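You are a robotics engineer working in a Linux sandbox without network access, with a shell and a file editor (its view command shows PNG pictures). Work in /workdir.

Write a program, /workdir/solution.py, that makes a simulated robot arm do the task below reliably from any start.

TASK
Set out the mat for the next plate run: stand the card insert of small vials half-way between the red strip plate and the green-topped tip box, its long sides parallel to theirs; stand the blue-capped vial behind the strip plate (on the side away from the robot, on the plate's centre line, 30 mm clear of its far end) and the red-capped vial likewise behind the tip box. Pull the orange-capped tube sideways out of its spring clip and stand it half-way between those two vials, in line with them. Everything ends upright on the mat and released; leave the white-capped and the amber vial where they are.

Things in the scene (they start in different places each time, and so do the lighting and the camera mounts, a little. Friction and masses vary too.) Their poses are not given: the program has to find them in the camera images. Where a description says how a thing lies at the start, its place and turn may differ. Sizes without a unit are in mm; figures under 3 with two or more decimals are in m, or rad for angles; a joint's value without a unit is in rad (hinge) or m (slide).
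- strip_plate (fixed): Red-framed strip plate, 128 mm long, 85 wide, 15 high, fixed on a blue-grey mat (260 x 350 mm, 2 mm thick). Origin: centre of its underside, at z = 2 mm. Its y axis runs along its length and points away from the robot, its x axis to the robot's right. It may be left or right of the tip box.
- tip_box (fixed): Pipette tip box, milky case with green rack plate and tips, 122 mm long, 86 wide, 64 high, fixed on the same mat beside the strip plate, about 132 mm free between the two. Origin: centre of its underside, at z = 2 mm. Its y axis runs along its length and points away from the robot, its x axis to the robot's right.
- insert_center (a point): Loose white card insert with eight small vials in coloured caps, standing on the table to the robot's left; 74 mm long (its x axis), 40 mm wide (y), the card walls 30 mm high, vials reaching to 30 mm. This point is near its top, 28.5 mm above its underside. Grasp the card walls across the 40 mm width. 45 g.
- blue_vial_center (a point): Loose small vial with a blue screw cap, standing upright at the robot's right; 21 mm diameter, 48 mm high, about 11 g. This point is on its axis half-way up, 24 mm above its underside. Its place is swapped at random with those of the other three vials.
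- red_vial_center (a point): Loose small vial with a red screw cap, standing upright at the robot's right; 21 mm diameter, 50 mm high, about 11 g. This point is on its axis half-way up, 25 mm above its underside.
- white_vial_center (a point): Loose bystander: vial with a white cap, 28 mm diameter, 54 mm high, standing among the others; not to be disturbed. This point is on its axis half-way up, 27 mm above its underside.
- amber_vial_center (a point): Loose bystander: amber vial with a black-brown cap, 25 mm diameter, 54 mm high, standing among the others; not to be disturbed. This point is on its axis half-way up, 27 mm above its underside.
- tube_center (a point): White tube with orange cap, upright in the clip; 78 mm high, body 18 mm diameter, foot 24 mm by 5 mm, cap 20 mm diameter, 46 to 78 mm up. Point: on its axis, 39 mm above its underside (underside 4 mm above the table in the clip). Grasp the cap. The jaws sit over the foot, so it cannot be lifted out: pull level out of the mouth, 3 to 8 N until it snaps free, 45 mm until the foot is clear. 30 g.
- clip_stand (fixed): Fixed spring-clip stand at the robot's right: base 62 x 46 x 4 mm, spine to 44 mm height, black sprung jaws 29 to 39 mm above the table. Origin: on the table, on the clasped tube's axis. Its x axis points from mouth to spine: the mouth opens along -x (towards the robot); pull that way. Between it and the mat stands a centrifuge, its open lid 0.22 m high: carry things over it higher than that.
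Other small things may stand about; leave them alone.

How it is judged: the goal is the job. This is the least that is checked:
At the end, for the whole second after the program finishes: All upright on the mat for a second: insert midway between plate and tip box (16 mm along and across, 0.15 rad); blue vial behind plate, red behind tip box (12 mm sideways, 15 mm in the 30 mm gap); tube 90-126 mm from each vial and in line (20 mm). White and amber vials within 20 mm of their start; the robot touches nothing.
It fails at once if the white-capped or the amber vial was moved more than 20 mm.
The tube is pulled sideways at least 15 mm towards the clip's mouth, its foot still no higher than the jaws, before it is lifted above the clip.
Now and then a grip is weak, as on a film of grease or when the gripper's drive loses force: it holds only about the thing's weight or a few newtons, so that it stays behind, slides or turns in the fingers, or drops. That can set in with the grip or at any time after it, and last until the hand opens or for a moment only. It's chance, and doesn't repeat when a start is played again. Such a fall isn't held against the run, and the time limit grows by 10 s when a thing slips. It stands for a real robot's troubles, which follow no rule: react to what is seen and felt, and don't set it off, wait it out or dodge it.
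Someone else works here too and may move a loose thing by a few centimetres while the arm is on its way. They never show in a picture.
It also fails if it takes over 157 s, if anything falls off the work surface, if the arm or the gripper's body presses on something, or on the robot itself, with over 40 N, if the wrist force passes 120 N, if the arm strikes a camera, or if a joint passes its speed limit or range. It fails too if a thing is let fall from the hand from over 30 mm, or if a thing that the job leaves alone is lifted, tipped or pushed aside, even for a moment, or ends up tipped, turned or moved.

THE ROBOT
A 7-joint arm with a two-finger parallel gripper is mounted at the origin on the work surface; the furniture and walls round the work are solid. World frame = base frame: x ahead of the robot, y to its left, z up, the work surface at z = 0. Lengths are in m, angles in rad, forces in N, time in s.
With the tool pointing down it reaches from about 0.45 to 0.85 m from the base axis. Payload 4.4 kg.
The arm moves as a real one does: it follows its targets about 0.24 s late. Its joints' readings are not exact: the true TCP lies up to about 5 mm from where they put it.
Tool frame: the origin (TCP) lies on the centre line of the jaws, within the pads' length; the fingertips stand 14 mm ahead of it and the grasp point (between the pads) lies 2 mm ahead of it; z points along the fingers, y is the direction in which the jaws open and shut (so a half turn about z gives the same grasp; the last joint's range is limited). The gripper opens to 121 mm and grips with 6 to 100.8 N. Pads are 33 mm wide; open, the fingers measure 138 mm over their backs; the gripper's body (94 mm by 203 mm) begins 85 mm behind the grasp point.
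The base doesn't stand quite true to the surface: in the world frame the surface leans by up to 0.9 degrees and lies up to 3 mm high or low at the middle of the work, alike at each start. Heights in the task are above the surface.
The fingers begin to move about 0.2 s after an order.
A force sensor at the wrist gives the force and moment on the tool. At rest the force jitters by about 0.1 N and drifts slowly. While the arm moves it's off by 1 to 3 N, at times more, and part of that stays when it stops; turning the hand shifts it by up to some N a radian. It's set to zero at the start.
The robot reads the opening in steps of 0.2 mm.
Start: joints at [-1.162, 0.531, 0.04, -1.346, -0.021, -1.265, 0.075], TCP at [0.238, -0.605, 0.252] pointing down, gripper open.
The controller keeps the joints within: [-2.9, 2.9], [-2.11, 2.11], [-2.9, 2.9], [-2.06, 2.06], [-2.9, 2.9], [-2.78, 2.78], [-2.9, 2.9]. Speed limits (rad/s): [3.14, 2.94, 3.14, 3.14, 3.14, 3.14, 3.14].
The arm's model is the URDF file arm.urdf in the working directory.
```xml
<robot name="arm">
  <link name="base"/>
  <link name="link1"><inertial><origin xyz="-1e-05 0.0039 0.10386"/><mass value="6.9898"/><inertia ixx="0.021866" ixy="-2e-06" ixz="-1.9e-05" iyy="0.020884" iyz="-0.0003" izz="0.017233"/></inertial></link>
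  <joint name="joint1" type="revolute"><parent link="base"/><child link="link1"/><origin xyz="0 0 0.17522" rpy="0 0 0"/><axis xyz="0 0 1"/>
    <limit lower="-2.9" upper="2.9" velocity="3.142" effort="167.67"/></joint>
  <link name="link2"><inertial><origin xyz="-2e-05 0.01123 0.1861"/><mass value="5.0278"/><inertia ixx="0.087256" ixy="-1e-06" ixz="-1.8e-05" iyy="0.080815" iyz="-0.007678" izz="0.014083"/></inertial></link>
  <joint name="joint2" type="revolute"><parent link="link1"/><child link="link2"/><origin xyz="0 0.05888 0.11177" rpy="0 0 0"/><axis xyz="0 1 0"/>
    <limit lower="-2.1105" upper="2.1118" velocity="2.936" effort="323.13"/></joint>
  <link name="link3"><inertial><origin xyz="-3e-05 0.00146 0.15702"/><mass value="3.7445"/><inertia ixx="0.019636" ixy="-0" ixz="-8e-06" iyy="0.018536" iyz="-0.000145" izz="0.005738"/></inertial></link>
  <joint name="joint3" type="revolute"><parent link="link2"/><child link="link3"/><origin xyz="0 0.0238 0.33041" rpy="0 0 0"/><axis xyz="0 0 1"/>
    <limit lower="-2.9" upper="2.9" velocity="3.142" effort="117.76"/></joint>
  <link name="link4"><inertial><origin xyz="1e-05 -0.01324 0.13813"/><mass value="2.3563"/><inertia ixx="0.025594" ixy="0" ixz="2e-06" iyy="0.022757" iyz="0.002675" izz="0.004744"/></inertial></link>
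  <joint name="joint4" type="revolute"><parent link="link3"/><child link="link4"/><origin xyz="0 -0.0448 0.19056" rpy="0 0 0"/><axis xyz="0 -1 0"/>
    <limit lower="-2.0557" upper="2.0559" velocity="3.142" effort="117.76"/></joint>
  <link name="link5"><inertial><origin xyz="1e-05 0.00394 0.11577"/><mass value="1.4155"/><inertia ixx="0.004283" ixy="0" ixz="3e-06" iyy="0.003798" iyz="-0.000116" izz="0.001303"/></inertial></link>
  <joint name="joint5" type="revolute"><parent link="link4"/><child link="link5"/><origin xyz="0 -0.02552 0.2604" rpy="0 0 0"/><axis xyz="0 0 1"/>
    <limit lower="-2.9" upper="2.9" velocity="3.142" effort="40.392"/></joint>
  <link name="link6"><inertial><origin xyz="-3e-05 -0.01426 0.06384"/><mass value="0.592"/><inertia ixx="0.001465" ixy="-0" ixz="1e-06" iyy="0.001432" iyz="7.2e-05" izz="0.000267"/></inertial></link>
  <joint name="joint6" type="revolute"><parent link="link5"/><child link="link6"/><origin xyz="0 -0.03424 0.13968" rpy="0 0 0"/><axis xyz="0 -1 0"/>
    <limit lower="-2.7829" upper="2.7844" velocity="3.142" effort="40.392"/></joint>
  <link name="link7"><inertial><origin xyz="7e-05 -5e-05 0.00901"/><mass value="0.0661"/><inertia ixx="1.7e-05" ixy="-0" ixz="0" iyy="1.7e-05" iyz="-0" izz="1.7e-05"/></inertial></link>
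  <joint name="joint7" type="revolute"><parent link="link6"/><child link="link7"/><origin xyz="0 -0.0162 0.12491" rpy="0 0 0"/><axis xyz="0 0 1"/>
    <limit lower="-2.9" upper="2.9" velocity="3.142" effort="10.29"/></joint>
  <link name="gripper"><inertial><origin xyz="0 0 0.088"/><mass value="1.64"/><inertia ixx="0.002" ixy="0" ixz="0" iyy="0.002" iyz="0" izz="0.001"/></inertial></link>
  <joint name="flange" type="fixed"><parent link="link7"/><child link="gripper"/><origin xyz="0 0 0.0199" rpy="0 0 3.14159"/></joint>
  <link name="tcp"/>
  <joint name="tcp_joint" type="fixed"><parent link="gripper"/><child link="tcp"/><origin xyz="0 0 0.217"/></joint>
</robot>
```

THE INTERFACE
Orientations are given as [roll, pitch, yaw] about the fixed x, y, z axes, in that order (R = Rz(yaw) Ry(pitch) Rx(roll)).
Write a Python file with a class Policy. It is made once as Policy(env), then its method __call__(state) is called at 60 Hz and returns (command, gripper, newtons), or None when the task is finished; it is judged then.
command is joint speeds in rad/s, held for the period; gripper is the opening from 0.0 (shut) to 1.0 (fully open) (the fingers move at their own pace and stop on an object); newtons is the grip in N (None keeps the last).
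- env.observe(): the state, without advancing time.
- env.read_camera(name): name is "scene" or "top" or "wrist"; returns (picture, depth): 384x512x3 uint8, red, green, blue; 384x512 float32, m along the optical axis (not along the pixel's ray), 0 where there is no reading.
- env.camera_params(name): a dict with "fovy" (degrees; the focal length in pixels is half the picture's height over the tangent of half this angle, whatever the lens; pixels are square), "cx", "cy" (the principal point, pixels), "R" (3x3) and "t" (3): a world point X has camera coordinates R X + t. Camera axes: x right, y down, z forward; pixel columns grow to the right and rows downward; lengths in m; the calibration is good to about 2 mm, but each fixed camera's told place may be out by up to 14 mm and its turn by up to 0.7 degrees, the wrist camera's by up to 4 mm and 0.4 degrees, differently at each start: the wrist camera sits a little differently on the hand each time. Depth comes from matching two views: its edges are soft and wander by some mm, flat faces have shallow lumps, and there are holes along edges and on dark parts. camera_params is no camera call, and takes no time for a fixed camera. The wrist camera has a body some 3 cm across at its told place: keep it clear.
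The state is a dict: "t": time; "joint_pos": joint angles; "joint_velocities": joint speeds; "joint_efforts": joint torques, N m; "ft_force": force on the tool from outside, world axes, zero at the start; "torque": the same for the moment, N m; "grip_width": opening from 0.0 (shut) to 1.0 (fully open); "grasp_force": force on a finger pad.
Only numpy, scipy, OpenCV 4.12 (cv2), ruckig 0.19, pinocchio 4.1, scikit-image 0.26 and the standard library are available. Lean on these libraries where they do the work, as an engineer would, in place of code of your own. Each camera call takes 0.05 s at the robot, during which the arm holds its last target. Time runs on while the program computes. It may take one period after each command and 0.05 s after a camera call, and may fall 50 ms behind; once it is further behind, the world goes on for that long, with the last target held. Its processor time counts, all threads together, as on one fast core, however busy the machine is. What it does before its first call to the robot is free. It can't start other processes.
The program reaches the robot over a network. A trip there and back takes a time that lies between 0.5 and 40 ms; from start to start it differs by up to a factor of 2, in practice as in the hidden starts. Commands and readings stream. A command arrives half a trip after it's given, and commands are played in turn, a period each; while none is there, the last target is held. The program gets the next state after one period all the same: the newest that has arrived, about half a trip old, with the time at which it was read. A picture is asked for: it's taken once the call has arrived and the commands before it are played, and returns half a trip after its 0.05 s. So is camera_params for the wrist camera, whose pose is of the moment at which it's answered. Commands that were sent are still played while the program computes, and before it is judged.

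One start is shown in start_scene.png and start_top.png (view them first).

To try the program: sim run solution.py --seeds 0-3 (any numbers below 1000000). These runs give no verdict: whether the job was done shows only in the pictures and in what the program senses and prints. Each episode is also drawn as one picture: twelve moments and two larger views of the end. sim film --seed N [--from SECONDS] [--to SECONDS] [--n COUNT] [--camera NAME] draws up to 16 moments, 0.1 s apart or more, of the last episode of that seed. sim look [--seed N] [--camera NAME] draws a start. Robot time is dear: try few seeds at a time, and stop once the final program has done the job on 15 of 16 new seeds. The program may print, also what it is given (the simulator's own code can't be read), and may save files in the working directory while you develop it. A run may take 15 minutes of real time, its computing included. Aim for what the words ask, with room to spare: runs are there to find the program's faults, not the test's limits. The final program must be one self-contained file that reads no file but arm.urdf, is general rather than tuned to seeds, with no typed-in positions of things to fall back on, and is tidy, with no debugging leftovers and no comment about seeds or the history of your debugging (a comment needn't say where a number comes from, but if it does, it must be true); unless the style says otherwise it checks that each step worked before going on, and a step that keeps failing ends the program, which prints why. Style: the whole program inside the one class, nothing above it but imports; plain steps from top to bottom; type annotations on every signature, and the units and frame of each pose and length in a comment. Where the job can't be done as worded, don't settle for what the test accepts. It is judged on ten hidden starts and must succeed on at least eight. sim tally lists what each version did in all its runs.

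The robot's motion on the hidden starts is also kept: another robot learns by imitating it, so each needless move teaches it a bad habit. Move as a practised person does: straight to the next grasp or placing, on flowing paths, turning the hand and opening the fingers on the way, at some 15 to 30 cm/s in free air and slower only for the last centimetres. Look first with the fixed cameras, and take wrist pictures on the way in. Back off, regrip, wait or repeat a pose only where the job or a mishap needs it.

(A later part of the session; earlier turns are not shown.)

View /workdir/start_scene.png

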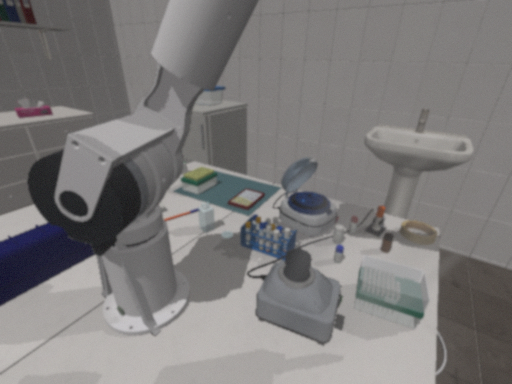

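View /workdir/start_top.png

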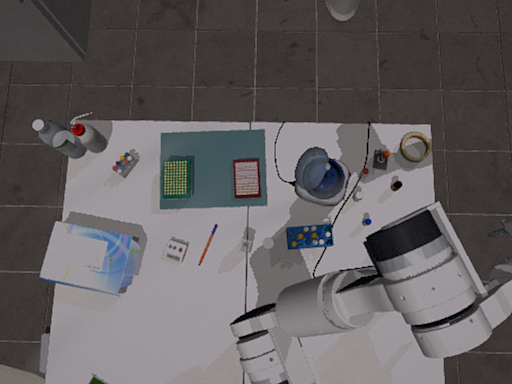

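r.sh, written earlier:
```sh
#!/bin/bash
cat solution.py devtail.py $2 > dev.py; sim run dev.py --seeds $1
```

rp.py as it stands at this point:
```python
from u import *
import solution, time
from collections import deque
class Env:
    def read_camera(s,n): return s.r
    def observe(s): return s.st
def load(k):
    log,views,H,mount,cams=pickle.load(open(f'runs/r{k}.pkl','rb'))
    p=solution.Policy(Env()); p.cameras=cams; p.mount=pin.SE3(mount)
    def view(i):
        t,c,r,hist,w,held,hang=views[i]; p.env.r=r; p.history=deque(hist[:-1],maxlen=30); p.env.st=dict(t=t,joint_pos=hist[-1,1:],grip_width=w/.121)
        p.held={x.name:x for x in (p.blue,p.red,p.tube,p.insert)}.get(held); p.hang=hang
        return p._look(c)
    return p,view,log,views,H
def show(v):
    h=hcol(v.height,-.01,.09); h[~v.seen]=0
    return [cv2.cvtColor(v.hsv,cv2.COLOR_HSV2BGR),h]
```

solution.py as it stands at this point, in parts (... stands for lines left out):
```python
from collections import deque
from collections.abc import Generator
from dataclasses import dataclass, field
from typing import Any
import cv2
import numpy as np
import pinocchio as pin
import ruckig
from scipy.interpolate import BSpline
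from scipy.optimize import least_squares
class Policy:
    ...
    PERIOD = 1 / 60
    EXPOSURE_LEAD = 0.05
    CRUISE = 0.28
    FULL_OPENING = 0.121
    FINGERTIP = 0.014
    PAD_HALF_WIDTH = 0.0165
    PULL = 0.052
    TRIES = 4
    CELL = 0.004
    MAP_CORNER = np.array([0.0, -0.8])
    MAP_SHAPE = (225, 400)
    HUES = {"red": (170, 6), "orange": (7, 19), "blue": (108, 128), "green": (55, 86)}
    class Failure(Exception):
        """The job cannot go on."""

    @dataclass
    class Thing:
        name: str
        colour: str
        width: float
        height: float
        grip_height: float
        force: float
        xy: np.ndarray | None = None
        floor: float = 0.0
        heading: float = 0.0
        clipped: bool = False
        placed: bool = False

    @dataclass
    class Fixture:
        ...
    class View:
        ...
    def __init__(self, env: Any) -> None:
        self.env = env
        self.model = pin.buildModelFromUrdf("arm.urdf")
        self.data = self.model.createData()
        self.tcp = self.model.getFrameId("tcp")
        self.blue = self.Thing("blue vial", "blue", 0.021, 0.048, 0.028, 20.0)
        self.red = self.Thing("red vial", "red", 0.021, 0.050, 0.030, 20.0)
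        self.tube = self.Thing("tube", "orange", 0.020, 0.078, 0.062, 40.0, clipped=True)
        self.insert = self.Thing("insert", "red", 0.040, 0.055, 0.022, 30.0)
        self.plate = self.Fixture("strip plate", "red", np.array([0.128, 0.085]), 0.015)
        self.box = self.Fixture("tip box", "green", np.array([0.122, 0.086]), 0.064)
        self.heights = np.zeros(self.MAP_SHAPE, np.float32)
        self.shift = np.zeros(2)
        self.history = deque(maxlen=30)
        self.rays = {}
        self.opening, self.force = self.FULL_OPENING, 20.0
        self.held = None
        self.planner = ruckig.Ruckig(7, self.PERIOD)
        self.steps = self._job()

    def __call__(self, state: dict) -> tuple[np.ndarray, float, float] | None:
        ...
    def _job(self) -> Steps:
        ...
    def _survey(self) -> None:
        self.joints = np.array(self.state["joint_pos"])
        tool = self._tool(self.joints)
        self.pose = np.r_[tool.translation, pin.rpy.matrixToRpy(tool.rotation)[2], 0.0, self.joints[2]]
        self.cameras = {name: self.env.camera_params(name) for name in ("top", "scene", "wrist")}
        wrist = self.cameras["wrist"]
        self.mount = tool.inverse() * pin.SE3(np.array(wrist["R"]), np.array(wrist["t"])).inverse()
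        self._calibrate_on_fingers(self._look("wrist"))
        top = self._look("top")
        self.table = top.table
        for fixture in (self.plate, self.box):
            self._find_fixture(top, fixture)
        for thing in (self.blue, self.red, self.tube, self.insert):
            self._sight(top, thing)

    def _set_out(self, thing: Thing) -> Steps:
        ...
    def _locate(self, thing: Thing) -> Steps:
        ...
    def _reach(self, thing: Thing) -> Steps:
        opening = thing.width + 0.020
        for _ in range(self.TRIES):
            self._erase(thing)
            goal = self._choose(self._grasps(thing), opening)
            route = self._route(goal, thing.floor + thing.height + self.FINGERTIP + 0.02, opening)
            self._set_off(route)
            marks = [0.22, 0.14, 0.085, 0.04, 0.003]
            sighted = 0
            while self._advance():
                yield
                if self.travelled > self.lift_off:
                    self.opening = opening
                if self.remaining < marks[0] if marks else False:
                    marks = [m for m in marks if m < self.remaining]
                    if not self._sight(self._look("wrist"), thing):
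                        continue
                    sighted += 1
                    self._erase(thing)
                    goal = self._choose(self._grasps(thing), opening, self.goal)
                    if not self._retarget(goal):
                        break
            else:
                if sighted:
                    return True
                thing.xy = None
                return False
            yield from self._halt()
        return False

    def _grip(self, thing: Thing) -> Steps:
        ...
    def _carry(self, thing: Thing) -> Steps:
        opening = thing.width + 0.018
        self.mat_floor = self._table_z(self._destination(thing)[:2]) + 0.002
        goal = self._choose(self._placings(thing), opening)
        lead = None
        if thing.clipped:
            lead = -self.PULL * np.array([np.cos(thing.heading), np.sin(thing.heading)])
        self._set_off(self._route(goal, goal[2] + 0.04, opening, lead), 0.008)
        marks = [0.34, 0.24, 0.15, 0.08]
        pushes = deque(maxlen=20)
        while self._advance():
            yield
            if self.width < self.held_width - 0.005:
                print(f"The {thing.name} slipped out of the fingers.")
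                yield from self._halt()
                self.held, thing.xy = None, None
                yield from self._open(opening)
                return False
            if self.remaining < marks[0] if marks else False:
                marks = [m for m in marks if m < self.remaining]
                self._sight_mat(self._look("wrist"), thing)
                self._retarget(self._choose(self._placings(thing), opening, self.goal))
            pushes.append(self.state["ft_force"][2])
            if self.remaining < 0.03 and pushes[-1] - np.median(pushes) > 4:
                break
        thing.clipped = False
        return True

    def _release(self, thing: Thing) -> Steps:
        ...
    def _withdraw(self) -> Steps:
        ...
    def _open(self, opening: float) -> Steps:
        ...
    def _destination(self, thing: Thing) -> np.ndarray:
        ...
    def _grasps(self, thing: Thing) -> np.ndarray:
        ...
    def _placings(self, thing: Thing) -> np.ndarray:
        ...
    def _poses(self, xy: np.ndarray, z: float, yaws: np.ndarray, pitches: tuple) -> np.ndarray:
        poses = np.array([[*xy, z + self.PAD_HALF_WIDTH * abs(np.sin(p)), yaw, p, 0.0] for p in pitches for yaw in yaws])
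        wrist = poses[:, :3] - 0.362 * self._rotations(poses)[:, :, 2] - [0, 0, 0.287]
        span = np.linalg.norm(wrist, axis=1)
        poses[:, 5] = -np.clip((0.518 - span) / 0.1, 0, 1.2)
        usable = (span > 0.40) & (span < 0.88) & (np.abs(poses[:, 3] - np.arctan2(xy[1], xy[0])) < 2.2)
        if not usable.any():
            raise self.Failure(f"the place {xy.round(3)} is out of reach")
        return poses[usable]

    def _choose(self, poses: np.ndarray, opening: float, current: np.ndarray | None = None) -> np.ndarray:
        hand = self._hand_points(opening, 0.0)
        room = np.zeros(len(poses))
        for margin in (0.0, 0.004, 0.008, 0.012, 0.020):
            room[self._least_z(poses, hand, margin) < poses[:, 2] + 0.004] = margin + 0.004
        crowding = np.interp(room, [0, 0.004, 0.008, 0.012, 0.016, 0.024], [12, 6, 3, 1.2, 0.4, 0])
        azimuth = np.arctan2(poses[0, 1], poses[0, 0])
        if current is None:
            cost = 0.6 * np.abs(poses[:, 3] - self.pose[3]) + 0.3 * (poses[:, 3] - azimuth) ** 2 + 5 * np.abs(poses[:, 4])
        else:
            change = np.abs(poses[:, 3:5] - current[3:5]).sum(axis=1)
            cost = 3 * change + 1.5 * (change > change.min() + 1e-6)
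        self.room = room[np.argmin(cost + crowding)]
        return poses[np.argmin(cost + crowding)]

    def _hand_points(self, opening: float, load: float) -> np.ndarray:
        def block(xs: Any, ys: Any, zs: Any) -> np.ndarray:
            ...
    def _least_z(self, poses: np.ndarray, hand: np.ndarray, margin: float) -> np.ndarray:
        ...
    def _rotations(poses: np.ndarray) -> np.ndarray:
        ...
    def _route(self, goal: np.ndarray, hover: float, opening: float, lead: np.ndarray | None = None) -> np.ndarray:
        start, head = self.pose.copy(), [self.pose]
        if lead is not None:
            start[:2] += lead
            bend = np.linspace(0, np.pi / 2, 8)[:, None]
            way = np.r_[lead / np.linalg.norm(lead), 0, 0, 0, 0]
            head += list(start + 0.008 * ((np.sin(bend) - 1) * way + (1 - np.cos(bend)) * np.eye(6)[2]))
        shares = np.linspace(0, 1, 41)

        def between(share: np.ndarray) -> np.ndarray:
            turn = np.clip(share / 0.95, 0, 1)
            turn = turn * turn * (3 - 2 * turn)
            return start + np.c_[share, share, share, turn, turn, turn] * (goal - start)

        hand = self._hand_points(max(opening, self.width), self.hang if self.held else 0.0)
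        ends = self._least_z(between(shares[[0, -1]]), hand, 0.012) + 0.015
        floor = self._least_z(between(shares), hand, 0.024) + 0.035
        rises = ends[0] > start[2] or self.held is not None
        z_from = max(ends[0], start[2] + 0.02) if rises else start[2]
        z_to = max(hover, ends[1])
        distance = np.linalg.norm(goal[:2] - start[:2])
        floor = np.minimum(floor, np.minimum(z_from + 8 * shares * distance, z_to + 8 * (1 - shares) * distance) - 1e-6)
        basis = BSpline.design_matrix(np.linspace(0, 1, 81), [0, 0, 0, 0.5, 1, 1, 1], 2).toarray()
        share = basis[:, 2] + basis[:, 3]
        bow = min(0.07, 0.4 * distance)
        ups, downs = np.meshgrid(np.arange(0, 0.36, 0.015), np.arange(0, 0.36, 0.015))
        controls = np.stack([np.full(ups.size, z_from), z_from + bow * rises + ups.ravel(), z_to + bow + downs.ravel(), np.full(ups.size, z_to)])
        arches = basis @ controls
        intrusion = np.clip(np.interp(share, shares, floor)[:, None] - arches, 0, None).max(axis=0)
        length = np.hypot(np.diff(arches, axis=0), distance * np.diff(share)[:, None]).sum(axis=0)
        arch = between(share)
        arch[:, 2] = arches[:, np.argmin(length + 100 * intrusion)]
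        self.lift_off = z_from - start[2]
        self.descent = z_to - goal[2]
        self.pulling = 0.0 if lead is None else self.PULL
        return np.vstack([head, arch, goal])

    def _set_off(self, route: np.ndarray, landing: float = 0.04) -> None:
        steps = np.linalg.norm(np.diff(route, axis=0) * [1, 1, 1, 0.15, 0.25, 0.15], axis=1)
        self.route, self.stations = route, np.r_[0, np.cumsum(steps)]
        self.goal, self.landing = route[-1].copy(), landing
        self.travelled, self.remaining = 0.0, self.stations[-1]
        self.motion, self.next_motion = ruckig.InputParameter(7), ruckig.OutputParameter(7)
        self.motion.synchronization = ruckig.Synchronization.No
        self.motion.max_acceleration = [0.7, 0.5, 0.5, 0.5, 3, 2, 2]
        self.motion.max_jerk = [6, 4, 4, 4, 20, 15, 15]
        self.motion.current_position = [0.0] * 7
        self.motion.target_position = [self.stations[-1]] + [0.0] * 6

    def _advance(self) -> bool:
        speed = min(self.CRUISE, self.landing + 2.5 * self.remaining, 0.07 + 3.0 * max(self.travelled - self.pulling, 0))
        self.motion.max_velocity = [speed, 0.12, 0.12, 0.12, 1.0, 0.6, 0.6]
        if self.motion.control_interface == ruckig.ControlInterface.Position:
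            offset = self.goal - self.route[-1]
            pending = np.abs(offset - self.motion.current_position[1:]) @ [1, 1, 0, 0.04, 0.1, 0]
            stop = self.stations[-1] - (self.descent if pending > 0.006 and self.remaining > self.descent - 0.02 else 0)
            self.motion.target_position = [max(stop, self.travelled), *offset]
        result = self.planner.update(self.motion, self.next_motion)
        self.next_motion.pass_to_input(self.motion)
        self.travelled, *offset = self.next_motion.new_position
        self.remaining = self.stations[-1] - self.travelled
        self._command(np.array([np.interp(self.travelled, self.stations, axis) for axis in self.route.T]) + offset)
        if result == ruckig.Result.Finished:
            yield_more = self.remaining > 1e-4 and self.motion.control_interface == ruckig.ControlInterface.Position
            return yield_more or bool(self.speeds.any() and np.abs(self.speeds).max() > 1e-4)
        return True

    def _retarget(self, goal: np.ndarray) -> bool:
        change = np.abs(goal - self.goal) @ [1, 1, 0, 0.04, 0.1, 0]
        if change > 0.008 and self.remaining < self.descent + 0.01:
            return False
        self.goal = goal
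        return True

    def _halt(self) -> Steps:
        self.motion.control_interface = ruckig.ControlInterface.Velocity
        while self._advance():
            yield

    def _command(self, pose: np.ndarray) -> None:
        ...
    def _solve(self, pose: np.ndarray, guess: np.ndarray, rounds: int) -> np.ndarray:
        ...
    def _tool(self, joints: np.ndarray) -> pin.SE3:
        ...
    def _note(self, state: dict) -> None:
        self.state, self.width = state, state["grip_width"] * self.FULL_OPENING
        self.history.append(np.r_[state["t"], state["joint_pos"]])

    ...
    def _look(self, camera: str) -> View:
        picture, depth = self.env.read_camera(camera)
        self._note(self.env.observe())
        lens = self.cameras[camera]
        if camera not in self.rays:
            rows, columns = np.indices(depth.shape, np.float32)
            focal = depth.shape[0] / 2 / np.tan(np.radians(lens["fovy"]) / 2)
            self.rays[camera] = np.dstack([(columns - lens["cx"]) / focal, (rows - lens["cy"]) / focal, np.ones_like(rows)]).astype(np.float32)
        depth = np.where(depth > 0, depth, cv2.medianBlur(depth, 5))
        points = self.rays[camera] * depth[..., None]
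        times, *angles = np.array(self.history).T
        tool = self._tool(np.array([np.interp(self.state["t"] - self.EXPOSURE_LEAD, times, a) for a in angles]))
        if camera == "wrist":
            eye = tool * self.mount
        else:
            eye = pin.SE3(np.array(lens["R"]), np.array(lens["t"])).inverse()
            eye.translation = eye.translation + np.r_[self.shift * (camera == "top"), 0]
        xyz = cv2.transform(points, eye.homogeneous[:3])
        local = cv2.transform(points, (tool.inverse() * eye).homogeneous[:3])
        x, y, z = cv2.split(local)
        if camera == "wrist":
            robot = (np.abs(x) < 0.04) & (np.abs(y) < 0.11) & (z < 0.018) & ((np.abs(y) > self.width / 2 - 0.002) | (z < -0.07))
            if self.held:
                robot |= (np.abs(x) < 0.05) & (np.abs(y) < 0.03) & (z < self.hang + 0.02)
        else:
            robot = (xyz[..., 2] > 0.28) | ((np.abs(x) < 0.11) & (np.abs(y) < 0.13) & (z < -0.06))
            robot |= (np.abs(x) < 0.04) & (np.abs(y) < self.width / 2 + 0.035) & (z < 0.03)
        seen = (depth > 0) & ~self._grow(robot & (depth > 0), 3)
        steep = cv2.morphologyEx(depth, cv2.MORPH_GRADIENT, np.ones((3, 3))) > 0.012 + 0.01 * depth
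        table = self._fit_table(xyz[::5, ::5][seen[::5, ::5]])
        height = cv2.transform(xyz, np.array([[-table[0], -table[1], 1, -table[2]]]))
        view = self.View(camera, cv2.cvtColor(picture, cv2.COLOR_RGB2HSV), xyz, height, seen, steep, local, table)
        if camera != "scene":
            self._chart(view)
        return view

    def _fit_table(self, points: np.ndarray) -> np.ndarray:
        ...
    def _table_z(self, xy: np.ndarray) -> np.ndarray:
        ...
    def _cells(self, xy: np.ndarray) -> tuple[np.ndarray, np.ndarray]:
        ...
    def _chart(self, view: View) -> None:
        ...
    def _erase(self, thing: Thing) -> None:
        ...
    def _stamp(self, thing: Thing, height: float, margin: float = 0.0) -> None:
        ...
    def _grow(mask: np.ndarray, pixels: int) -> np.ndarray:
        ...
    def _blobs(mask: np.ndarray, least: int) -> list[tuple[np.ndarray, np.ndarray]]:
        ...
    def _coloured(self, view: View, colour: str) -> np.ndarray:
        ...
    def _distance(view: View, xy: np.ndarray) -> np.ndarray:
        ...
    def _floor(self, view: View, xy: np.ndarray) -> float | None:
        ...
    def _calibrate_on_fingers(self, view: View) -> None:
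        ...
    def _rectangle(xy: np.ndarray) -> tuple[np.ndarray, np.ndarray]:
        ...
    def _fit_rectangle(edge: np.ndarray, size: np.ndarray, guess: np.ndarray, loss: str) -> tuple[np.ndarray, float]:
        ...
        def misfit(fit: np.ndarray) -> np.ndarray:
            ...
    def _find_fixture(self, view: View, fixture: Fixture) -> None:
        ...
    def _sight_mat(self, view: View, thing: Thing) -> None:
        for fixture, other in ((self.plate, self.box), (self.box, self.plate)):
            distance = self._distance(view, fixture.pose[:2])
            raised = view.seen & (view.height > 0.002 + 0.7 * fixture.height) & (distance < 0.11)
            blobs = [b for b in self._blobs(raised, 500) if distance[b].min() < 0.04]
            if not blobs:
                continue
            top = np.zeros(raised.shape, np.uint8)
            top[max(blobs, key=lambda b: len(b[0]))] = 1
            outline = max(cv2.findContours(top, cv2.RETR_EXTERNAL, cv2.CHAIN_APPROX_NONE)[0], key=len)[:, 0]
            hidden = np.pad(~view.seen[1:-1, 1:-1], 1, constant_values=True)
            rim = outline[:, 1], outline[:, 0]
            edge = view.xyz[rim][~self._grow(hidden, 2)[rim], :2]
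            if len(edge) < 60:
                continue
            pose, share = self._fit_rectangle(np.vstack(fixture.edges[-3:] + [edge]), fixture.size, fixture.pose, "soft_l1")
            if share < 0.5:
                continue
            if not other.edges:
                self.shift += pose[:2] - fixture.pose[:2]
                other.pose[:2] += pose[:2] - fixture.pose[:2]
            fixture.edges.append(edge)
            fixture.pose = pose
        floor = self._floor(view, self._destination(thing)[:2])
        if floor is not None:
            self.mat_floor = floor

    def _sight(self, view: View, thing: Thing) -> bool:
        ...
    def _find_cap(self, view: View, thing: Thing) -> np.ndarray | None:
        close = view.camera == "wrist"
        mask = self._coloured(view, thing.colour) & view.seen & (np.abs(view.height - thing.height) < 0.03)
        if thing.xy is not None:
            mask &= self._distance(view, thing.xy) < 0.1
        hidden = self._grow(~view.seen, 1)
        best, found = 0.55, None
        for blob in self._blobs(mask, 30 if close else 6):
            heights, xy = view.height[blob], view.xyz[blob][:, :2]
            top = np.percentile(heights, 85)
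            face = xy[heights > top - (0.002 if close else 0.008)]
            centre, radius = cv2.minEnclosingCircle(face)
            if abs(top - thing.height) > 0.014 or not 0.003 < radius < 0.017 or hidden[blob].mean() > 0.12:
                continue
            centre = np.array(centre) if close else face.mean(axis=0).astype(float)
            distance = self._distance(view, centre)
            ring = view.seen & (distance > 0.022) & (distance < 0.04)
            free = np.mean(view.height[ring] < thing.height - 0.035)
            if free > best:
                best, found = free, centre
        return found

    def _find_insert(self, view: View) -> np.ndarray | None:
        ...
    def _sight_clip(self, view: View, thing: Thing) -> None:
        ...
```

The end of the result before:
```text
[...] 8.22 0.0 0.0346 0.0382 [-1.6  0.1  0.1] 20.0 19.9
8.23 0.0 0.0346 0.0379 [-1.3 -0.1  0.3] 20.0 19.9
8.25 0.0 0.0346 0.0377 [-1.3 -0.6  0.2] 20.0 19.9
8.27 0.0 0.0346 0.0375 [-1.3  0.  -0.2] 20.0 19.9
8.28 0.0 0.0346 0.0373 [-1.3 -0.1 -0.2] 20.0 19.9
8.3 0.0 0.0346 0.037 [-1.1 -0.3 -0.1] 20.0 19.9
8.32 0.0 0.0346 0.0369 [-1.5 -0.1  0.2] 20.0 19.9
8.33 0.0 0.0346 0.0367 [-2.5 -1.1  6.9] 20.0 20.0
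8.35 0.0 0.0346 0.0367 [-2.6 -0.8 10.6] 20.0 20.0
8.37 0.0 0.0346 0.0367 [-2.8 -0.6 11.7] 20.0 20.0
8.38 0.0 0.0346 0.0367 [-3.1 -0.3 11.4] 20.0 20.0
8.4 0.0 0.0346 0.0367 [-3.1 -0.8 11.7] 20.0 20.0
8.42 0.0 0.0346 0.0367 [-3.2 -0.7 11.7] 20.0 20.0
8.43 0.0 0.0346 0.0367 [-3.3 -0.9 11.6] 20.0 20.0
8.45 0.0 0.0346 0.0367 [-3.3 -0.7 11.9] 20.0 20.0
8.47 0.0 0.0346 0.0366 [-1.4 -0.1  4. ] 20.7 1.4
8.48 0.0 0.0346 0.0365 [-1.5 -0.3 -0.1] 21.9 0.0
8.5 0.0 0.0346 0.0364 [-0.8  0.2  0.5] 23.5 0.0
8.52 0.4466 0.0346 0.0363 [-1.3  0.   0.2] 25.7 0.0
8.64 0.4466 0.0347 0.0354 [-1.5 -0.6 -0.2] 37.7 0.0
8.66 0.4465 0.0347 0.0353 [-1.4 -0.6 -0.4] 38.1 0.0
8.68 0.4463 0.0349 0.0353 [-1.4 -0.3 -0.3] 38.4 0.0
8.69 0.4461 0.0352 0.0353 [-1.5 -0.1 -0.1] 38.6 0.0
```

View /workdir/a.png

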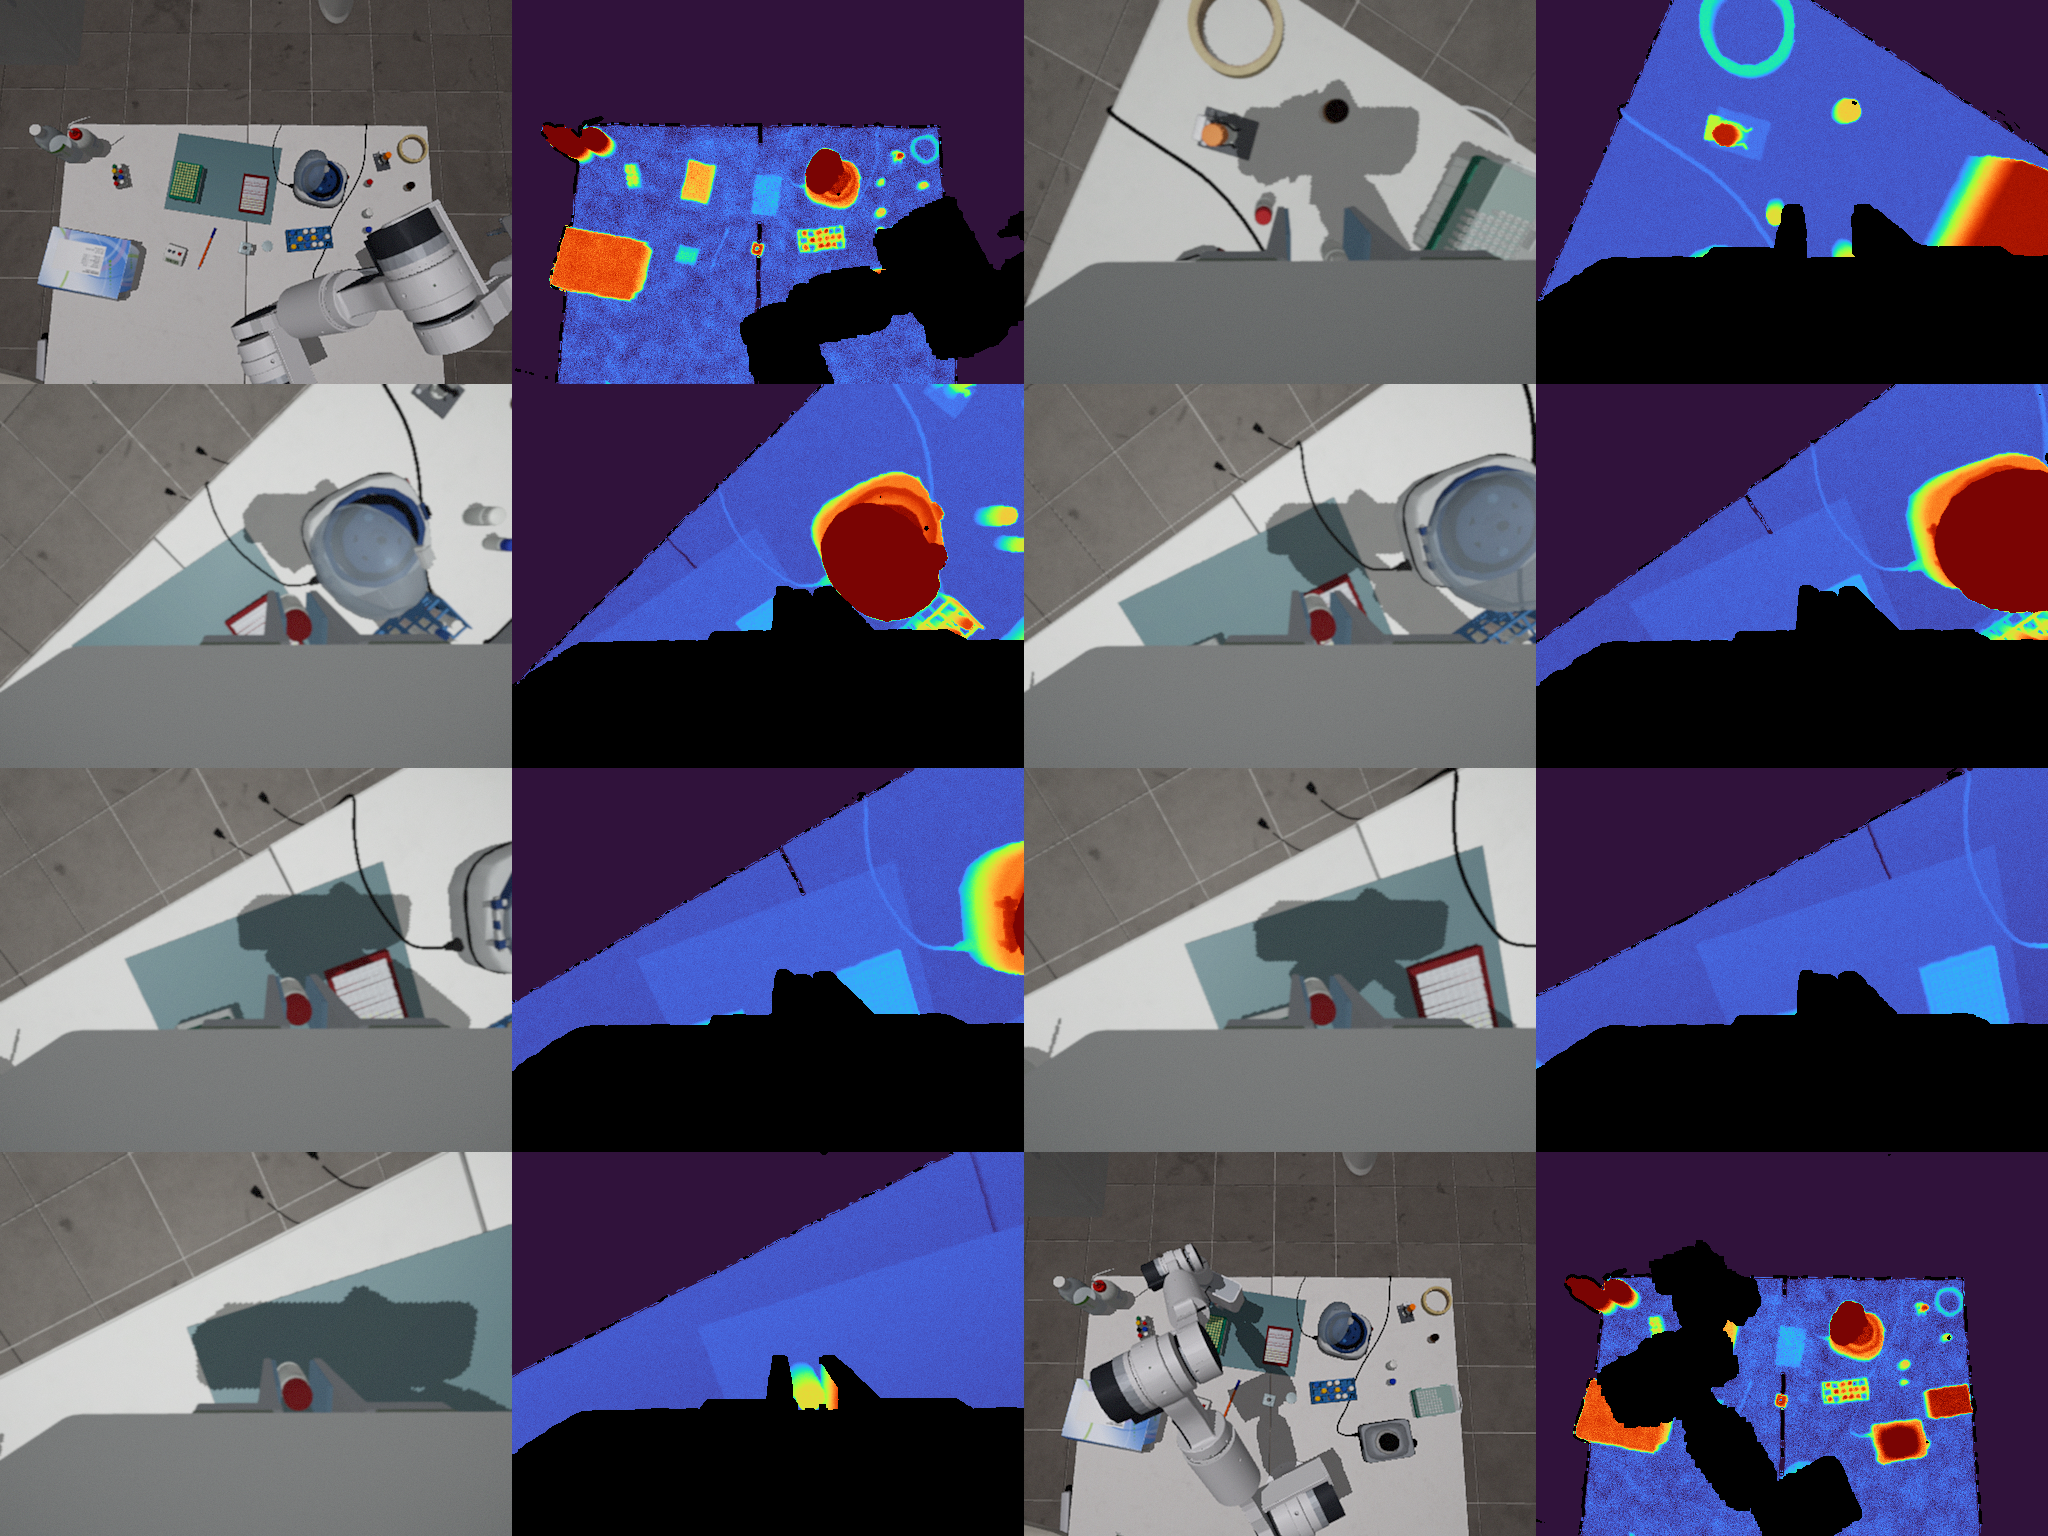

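```bash
cd /workdir; cat > ed.py <<'E'
def edit(pairs,f='solution.py'):
    s=open(f).read()
    for a,b in pairs:
        assert s.count(a)==1,(s.count(a),a)
        s=s.replace(a,b)
    open(f,'w').write(s)
E
python3 - <<'E'
from ed import edit
edit([
("        height: float\n        pose:","        height: float\n        level: float\n        pose:"),
("np.array([0.128, 0.085]), 0.015)","np.array([0.128, 0.085]), 0.015, 0.008)"),
("np.array([0.122, 0.086]), 0.064)","np.array([0.122, 0.086]), 0.064, 0.046)"),
("0.002 + 0.7 * fixture.height","fixture.level"),
("for thing in (self.blue, self.red, self.tube, self.insert):\n            self._sight(top","for thing in (self.insert, self.blue, self.red, self.tube):\n            self._sight(top"),
("""            mask &= self._distance(view, thing.xy) < 0.1
""","""            mask &= self._distance(view, thing.xy) < 0.1
        else:
            mask &= view.xyz[..., 1] < 0
        if self.insert.xy is not None:
            mask &= self._distance(view, self.insert.xy) > 0.05
"""),
("""                    self.opening = opening
""","""                    self.opening = opening
                if self._push() > 10:
                    print(f"The hand bumped into something on its way to the {thing.name}.")
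                    break
"""),
("        pushes = deque(maxlen=20)\n        while self._advance():","        while self._advance() or self._sinking():"),
("""            pushes.append(self.state["ft_force"][2])
            if self.remaining < 0.03 and pushes[-1] - np.median(pushes) > 4:
                break
""","""            if self.remaining < 0.03 and self._push() > 4:
                break
"""),
("opening, lead), 0.008)","opening, lead), 0.02)"),
("    def _halt(self)","""    def _sinking(self) -> bool:
        self.settling += 1
        return self.settling < 30 and self._tool(self.state["joint_pos"]).translation[2] > self.pose[2] + 0.003

    def _push(self) -> float:
        return self.pushes[-1] - np.median(self.pushes)

    def _halt(self)"""),
("""        self.history.append(np.r_[state["t"], state["joint_pos"]])""","""        self.history.append(np.r_[state["t"], state["joint_pos"], self.width])
        self.pushes.append(state["ft_force"][2])"""),
("        self.rays = {}","        self.pushes = deque(maxlen=30)\n        self.rays = {}"),
("""        times, *angles = np.array(self.history).T
        tool = self._tool(np.array([np.interp(self.state["t"] - self.EXPOSURE_LEAD, times, a) for a in angles]))
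""","""        times, *readings = np.array(self.history).T
        *joints, width = [np.interp(self.state["t"] - self.EXPOSURE_LEAD, times, r) for r in readings]
        tool = self._tool(np.array(joints))
"""),
("(np.abs(y) > self.width / 2 - 0.002)","(np.abs(y) > width / 2 - 0.002)"),
("(np.abs(y) < self.width / 2 + 0.035)","(np.abs(y) < width / 2 + 0.035)"),
("""        self.route, self.stations = route, np.r_[0, np.cumsum(steps)]
        self.goal, self.landing = route[-1].copy(), landing
        self.travelled, self.remaining = 0.0, self.stations[-1]
""","""        along = np.r_[0, np.cumsum(steps)]
        self.stations = np.linspace(0, along[-1], int(along[-1] / 0.001) + 2)
        self.route = np.column_stack([np.interp(self.stations, along, axis) for axis in route.T])
        leaving = 0.08 + 3.5 * np.clip(self.stations - self.pulling, 0, None)
        arriving = landing + 3.2 * self.stations[::-1]
        speed = (self.CRUISE ** -4 + leaving ** -4 + arriving ** -4) ** -0.25
        self.schedule = (np.cumsum(1 / speed) - 1 / speed[0]) * self.stations[1]
        self.goal, self.settling = route[-1].copy(), 0
        self.travelled, self.remaining = 0.0, self.stations[-1]
"""),
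("[0.7, 0.5, 0.5, 0.5, 3, 2, 2]","[5, 0.5, 0.5, 0.5, 3, 2, 2]\n        self.motion.max_velocity = [1.0, 0.12, 0.12, 0.12, 1.0, 0.6, 0.6]"),
("[6, 4, 4, 4, 20, 15, 15]","[60, 4, 4, 4, 20, 15, 15]"),
("        self.motion.target_position = [self.stations[-1]] + [0.0] * 6\n",""),
("""        speed = min(self.CRUISE, self.landing + 2.5 * self.remaining, 0.07 + 3.0 * max(self.travelled - self.pulling, 0))
        self.motion.max_velocity = [speed, 0.12, 0.12, 0.12, 1.0, 0.6, 0.6]
""",""),
("[max(stop, self.travelled), *offset]","[max(np.interp(stop, self.stations, self.schedule), self.motion.current_position[0]), *offset]"),
("        self.travelled, *offset = self.next_motion.new_position\n","        clock, *offset = self.next_motion.new_position\n        self.travelled = np.interp(clock, self.schedule, self.stations)\n"),
("""            cost = 0.6 * np.abs(poses[:, 3] - self.pose[3]) + 0.3 * (poses[:, 3] - azimuth) ** 2 + 5 * np.abs(poses[:, 4])
""","""            cost = 0.6 * np.abs(poses[:, 3] - self.pose[3]) + 0.5 * (poses[:, 3] - azimuth) ** 2 + 5 * np.abs(poses[:, 4])
            if self.held and not (self.plate.edges and self.box.edges):
                cost += 3 * np.clip(1.0 - poses[:, 3], 0, None)
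"""),
("np.clip(share / 0.95, 0, 1)","np.clip(share / 0.85, 0, 1)"),
("        self.lift_off = z_from","        arch[:, 5] = np.minimum(arch[:, 5], self._swivel(self._span(arch)))\n        self.lift_off = z_from"),
("""        wrist = poses[:, :3] - 0.362 * self._rotations(poses)[:, :, 2] - [0, 0, 0.287]
        span = np.linalg.norm(wrist, axis=1)
        poses[:, 5] = -np.clip((0.518 - span) / 0.1, 0, 1.2)
""","""        span = self._span(poses)
        poses[:, 5] = self._swivel(span)
"""),
("    def _choose(self","""    def _span(self, poses: np.ndarray) -> np.ndarray:
        return np.linalg.norm(poses[:, :3] - 0.362 * self._rotations(poses)[:, :, 2] - [0, 0, 0.287], axis=1)

    @staticmethod
    def _swivel(span: np.ndarray) -> np.ndarray:
        return -np.clip((0.518 - span) / 0.1, 0, 1.2)

    def _choose(self"""),
])
edit([("joint_pos=hist[-1,1:]","joint_pos=hist[-1,1:8],ft_force=np.zeros(3)")],'rp.py')
E
./r.sh 0
```

```text
seed 0: stopped at 37.05 s: the program stopped with an error, or used up its computing time (37.05 s)
  peaks (forces smoothed over 0.04 s; joint_speed as a share of its limit): {'wrist_N': 32.33, 'joint_speed': 0.29}
  printed:
    Traceback (most recent call last):
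      File "/workdir/dev.py", line 712, in __call__
        k=len(os.listdir('runs')); pickle.dump((s.log,s.views,s.heights,s.mount.homogeneous,s.cameras),open(f'runs/r{k}.pkl','wb')); print('saved',k)
                                   ~~~~~~~~~~~^^^^^^^^^^^^^^^^^^^^^^^^^^^^^^^^^^^^^^^^^^^^^^^^^^^^^^^^^^^^^^^^^^^^^^^^^^^^^^^^^^^^^
    OSError: [Errno 27] File too large
    0.11 sight top insert True [0.5094 0.4791] fl 0.0115 hd 0.301 z [ 0.23792874 -0.60451747  0.25176703] (array([0.067 , 0.0331]), np.float32(0.05208983))
    0.11 sight top blue vial False None fl 0.0000 hd 0.000 z [ 0.23792874 -0.60451747  0.25176703] 
    0.11 sight top red vial True [ 0.484  -0.3144] fl 0.0064 hd 0.000 z [ 0.23792874 -0.60451747  0.25176703] 
    0.11 sight top tube True [ 0.5592 -0.3692] fl 0.0108 hd 0.000 z [ 0.23792874 -0.60451747  0.25176703] 
    0.11 go [ 0.484  -0.3144  0.0364 -1.0472  0.     -0.    ] len 0.49 top 0.252 room 0.024
    1.47 sight wrist red vial True [ 0.4776 -0.3189] fl -0.0002 hd 0.000 z [ 0.37703933 -0.44329373  0.20120076] 
    1.82 sight wrist red vial True [ 0.4787 -0.3191] fl -0.0004 hd 0.000 z [ 0.42554086 -0.38525807  0.17372692] 
    2.08 sight wrist red vial True [ 0.4793 -0.3183] fl -0.0006 hd 0.000 z [ 0.45546362 -0.34841106  0.14226064] 
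    2.34 sight wrist red vial True [ 0.4796 -0.3187] fl -0.0006 hd 0.000 z [ 0.47585866 -0.32445132  0.10193696] 
    2.80 sight wrist red vial True [ 0.4793 -0.3191] fl -0.0005 hd 0.000 z [ 0.47980403 -0.3193226   0.04502203] 
    3.45 go [ 0.5852  0.2459  0.0419  1.1175  0.     -0.    ] len 0.99 top 0.292 room 0.008
    6.13 mat [ 0.442   0.0511 -0.1366] 1 [ 0.4777  0.2644 -0.177 ] 1 0.0054
    6.56 mat [ 0.4421  0.0508 -0.1342] 2 [ 0.4773  0.2646 -0.1817] 2 0.0049
    6.92 mat [ 0.4421  0.0508 -0.1342] 2 [ 0.4774  0.2648 -0.183 ] 3 0.0049
    7.27 mat [ 0.4421  0.0508 -0.1342] 2 [ 0.4776  0.2647 -0.1781] 4 0.0052
    8.63 sight wrist red vial False [0.5775 0.2467] fl -0.0005 hd 0.000 z [0.57845609 0.24708166 0.03569863] 
    8.69 sight top blue vial True [ 0.3185 -0.3042] fl 0.0050 hd 0.000 z [0.57821717 0.2469638  0.03530469] 
    8.69 sight top tube True [ 0.55   -0.3694] fl 0.0107 hd 0.000 z [0.57821717 0.2469638  0.03530469] 
    8.69 sight top insert True [0.4981 0.4786] fl 0.0114 hd 0.253 z [0.57821717 0.2469638  0.03530469] (array([0.0606, 0.0309]), np.float32(0.053290926))
    8.69 go [ 0.3185 -0.3042  0.033  -0.7854  0.     -0.645 ] len 0.98 top 0.267 room 0.012
    11.79 sight wrist blue vial True [ 0.328 -0.308] fl -0.0034 hd 0.000 z [ 0.36580146 -0.21025946  0.25557148] 
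    12.13 sight wrist blue vial True [ 0.3278 -0.3087] fl -0.0046 hd 0.000 z [ 0.3404185  -0.27195362  0.2089026 ] 
    12.40 sight wrist blue vial True [ 0.3282 -0.3086] fl -0.0025 hd 0.000 z [ 0.33454957 -0.29814873  0.15246915] 
    13.04 sight wrist blue vial True [ 0.3287 -0.3086] fl -0.0026 hd 0.000 z [ 0.33033363 -0.30931549  0.07868918] 
    13.61 sight wrist blue vial True [ 0.3289 -0.3081] fl -0.0021 hd 0.000 z [ 0.32997879 -0.30895459  0.03635305] 
    14.29 go [ 0.5457  0.0368  0.0377 -0.396   0.     -0.    ] len 0.76 top 0.282 room 0.016
    16.18 mat [ 0.4431  0.0521 -0.125 ] 3 [ 0.4776  0.2649 -0.177 ] 5 0.0045
    16.60 mat [ 0.4432  0.0521 -0.1333] 4 [ 0.478   0.265  -0.1758] 6 0.004
    16.98 mat [ 0.4443  0.0525 -0.1299] 5 [ 0.478   0.265  -0.1758] 6 0.0023
    17.29 mat [ 0.4443  0.0525 -0.1299] 5 [ 0.478   0.265  -0.1758] 6 0.0039
    18.68 sight wrist blue vial True [0.5479 0.0387] fl 0.0043 hd 0.000 z [0.54891288 0.03891988 0.031737  ] 
    18.73 sight top tube True [ 0.5506 -0.3685] fl 0.0107 hd 0.000 z [0.54870205 0.03889587 0.03144876] 
    18.73 sight top insert True [0.4986 0.4771] fl 0.0114 hd 0.199 z [0.54870205 0.03889587 0.03144876] (array([0.0668, 0.0303]), np.float32(0.052946076))
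    18.73 go [ 0.5506 -0.3685  0.0727 -1.5708  0.     -0.    ] len 0.75 top 0.267 room 0.016
    21.01 sight wrist tube True [ 0.5577 -0.3738] fl 0.0033 hd 0.256 z [ 0.55101249 -0.22333859  0.25529025] (array([ 0.5578, -0.3743,  0.2565]), 0.9891304347826086, np.int64(88))
    21.34 sight wrist tube True [ 0.5582 -0.372 ] fl 0.0040 hd 0.231 z [ 0.55427484 -0.29425345  0.22893087] (array([ 0.5584, -0.3726,  0.2306]), 0.9862068965517241, np.int64(141))
    21.61 sight wrist tube True [ 0.5581 -0.3724] fl 0.0041 hd 0.222 z [ 0.55845667 -0.34331422  0.18757043] (array([ 0.5587, -0.372 ,  0.2224]), 0.9912280701754386, np.int64(110))
    21.88 sight wrist tube True [ 0.5584 -0.3731] fl 0.0042 hd 0.233 z [ 0.56016301 -0.3671747   0.13944609] (array([ 0.5583, -0.3716,  0.2332]), 0.9914529914529915, np.int64(113))
    22.33 sight wrist tube True [ 0.558  -0.3734] fl 0.0043 hd 0.227 z [ 0.55933886 -0.37271735  0.0823489 ] (array([ 0.5582, -0.3724,  0.2269]), 0.9908256880733946, np.int64(105))
    22.98 go [ 0.5627  0.1427  0.0731 -0.2618  0.     -0.    ] len 0.92 top 0.312 room 0.024
    25.91 mat [ 0.4446  0.0531 -0.1402] 6 [ 0.478   0.265  -0.1758] 6 0.005
    26.31 mat [ 0.4444  0.052  -0.1327] 7 [ 0.4785  0.2648 -0.1746] 7 0.0048
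    26.70 mat [ 0.4444  0.052  -0.1327] 7 [ 0.4788  0.266  -0.1906] 8 0.0045
    27.02 mat [ 0.4441  0.0512 -0.1274] 8 [ 0.4786  0.2652 -0.1824] 9 0.0046
    28.41 sight wrist tube False [0.5627 0.1427] fl 0.0043 hd 0.227 z [0.56364951 0.14272976 0.06708714] 
    28.46 sight top insert True [0.4959 0.4788] fl 0.0114 hd 0.274 z [0.56345689 0.14267355 0.0668032 ] (array([0.0655, 0.0289]), np.float32(0.05319433))
    28.46 go [ 0.4959  0.4788  0.0334  0.2741  0.     -0.    ] len 0.57 top 0.215 room 0.024
    30.08 sight wrist insert True [0.5003 0.4842] fl 0.0042 hd 0.231 z [0.5278156  0.32828986 0.20551056] (array([0.0702, 0.0372]), np.float32(0.054786146))
    30.43 sight wrist insert True [0.4999 0.4823] fl 0.0040 hd 0.189 z [0.51477491 0.40514399 0.1787374 ] (array([0.0727, 0.0355]), np.float32(0.055201545))
    30.69 sight wrist insert True [0.5028 0.482 ] fl 0.0038 hd 0.192 z [0.50670428 0.45550059 0.14280444] (array([0.0672, 0.0326]), np.float32(0.056202598))
    30.96 sight wrist insert True [0.5013 0.4807] fl 0.0039 hd 0.174 z [0.5028376  0.47912173 0.09902233] (array([0.0702, 0.034 ]), np.float32(0.055437222))
    31.42 sight wrist insert False [0.5013 0.4807] fl 0.0039 hd 0.174 z [0.50226092 0.48097767 0.04171021] (array([0.0492, 0.0327]), np.float32(0.056512725))
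    32.05 go [ 0.4613  0.1582  0.0325 -0.1549  0.     -0.1861] len 0.54 top 0.175 room 0.024
    33.15 mat [ 0.4441  0.0512 -0.1274] 8 [ 0.4787  0.2657 -0.1822] 10 0.0033
    33.56 mat [ 0.4448  0.0497 -0.1188] 9 [ 0.4784  0.2648 -0.1806] 11 0.003
    33.94 mat [ 0.4442  0.0497 -0.1309] 10 [ 0.4786  0.2649 -0.1796] 12 0.0032
    34.27 mat [ 0.4441  0.0491 -0.1371] 11 [ 0.4784  0.2642 -0.1778] 13 0.0021
    35.60 sight wrist insert False [0.4613 0.1567] fl 0.0039 hd 0.174 z [0.46274243 0.15661449 0.0251744 ] (array([0.0418, 0.0297]), np.float32(0.057281375))
    35.66 go [ 0.4613  0.1567  0.1435 -0.1575  0.     -0.2098] len 0.12 top 0.143 room 0.024
    Done.
seed 0 drawn, picture: /workdir/pics/film_11_0.png
1 run
```

View /workdir/pics/film_11_0.png

```bash
cd /workdir; ls -la runs; df -h . | tail -1
```

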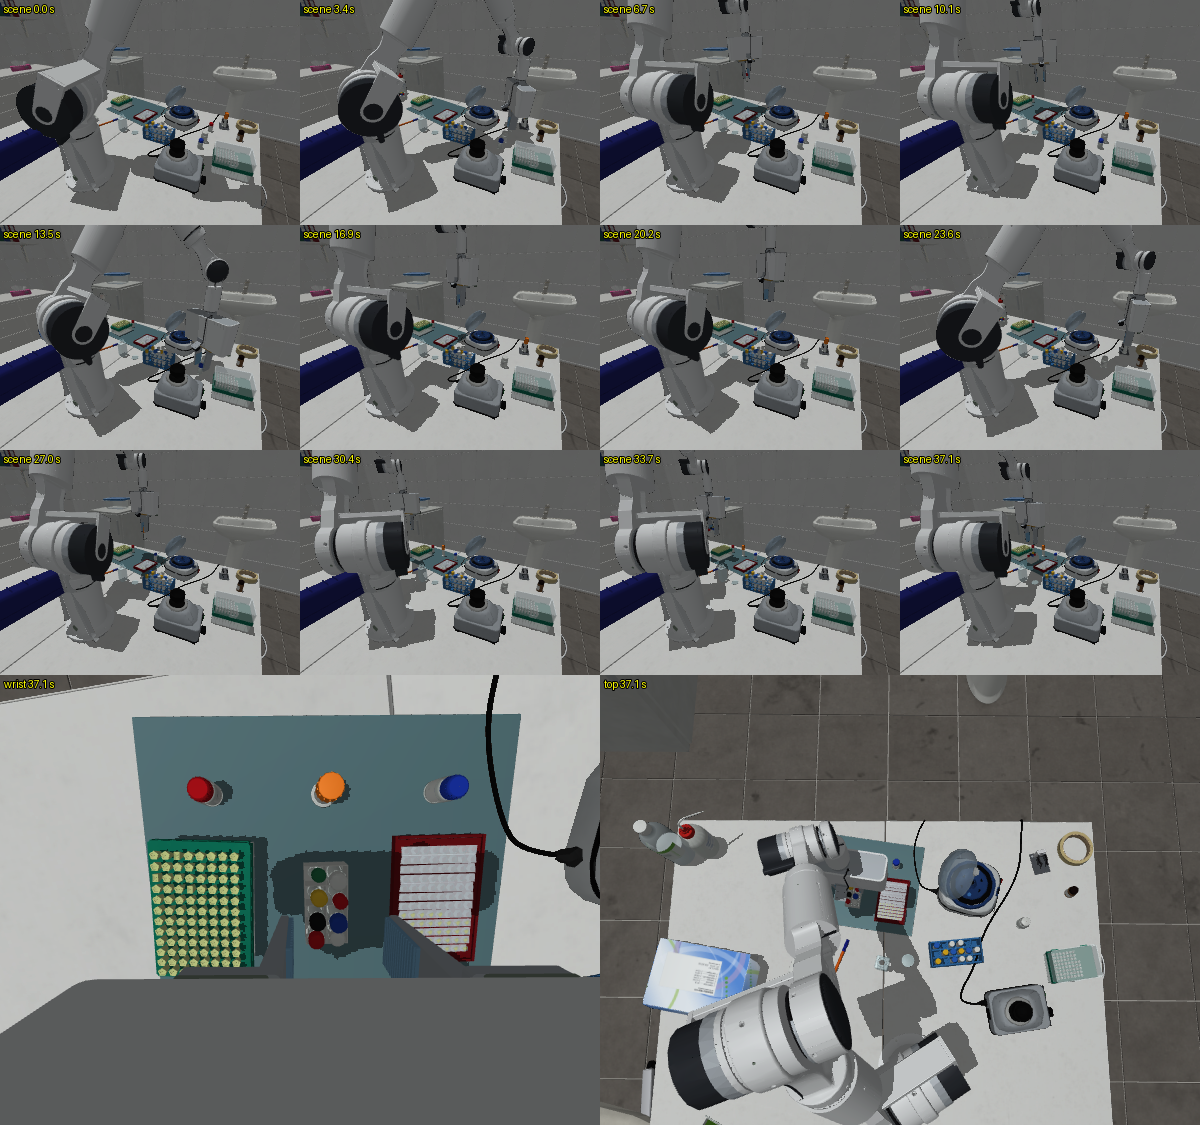

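```text
total 110844
drwxr-xr-x 2 agent agent     4096 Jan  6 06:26 .
drwxr-xr-x 5 agent agent     4096 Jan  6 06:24 ..
-rw-r--r-- 1 agent agent 46384650 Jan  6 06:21 r0.pkl
-rw-r--r-- 1 agent agent 67108864 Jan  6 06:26 r1.pkl
/dev/vda        252G  2.2G   79G   3% /
```

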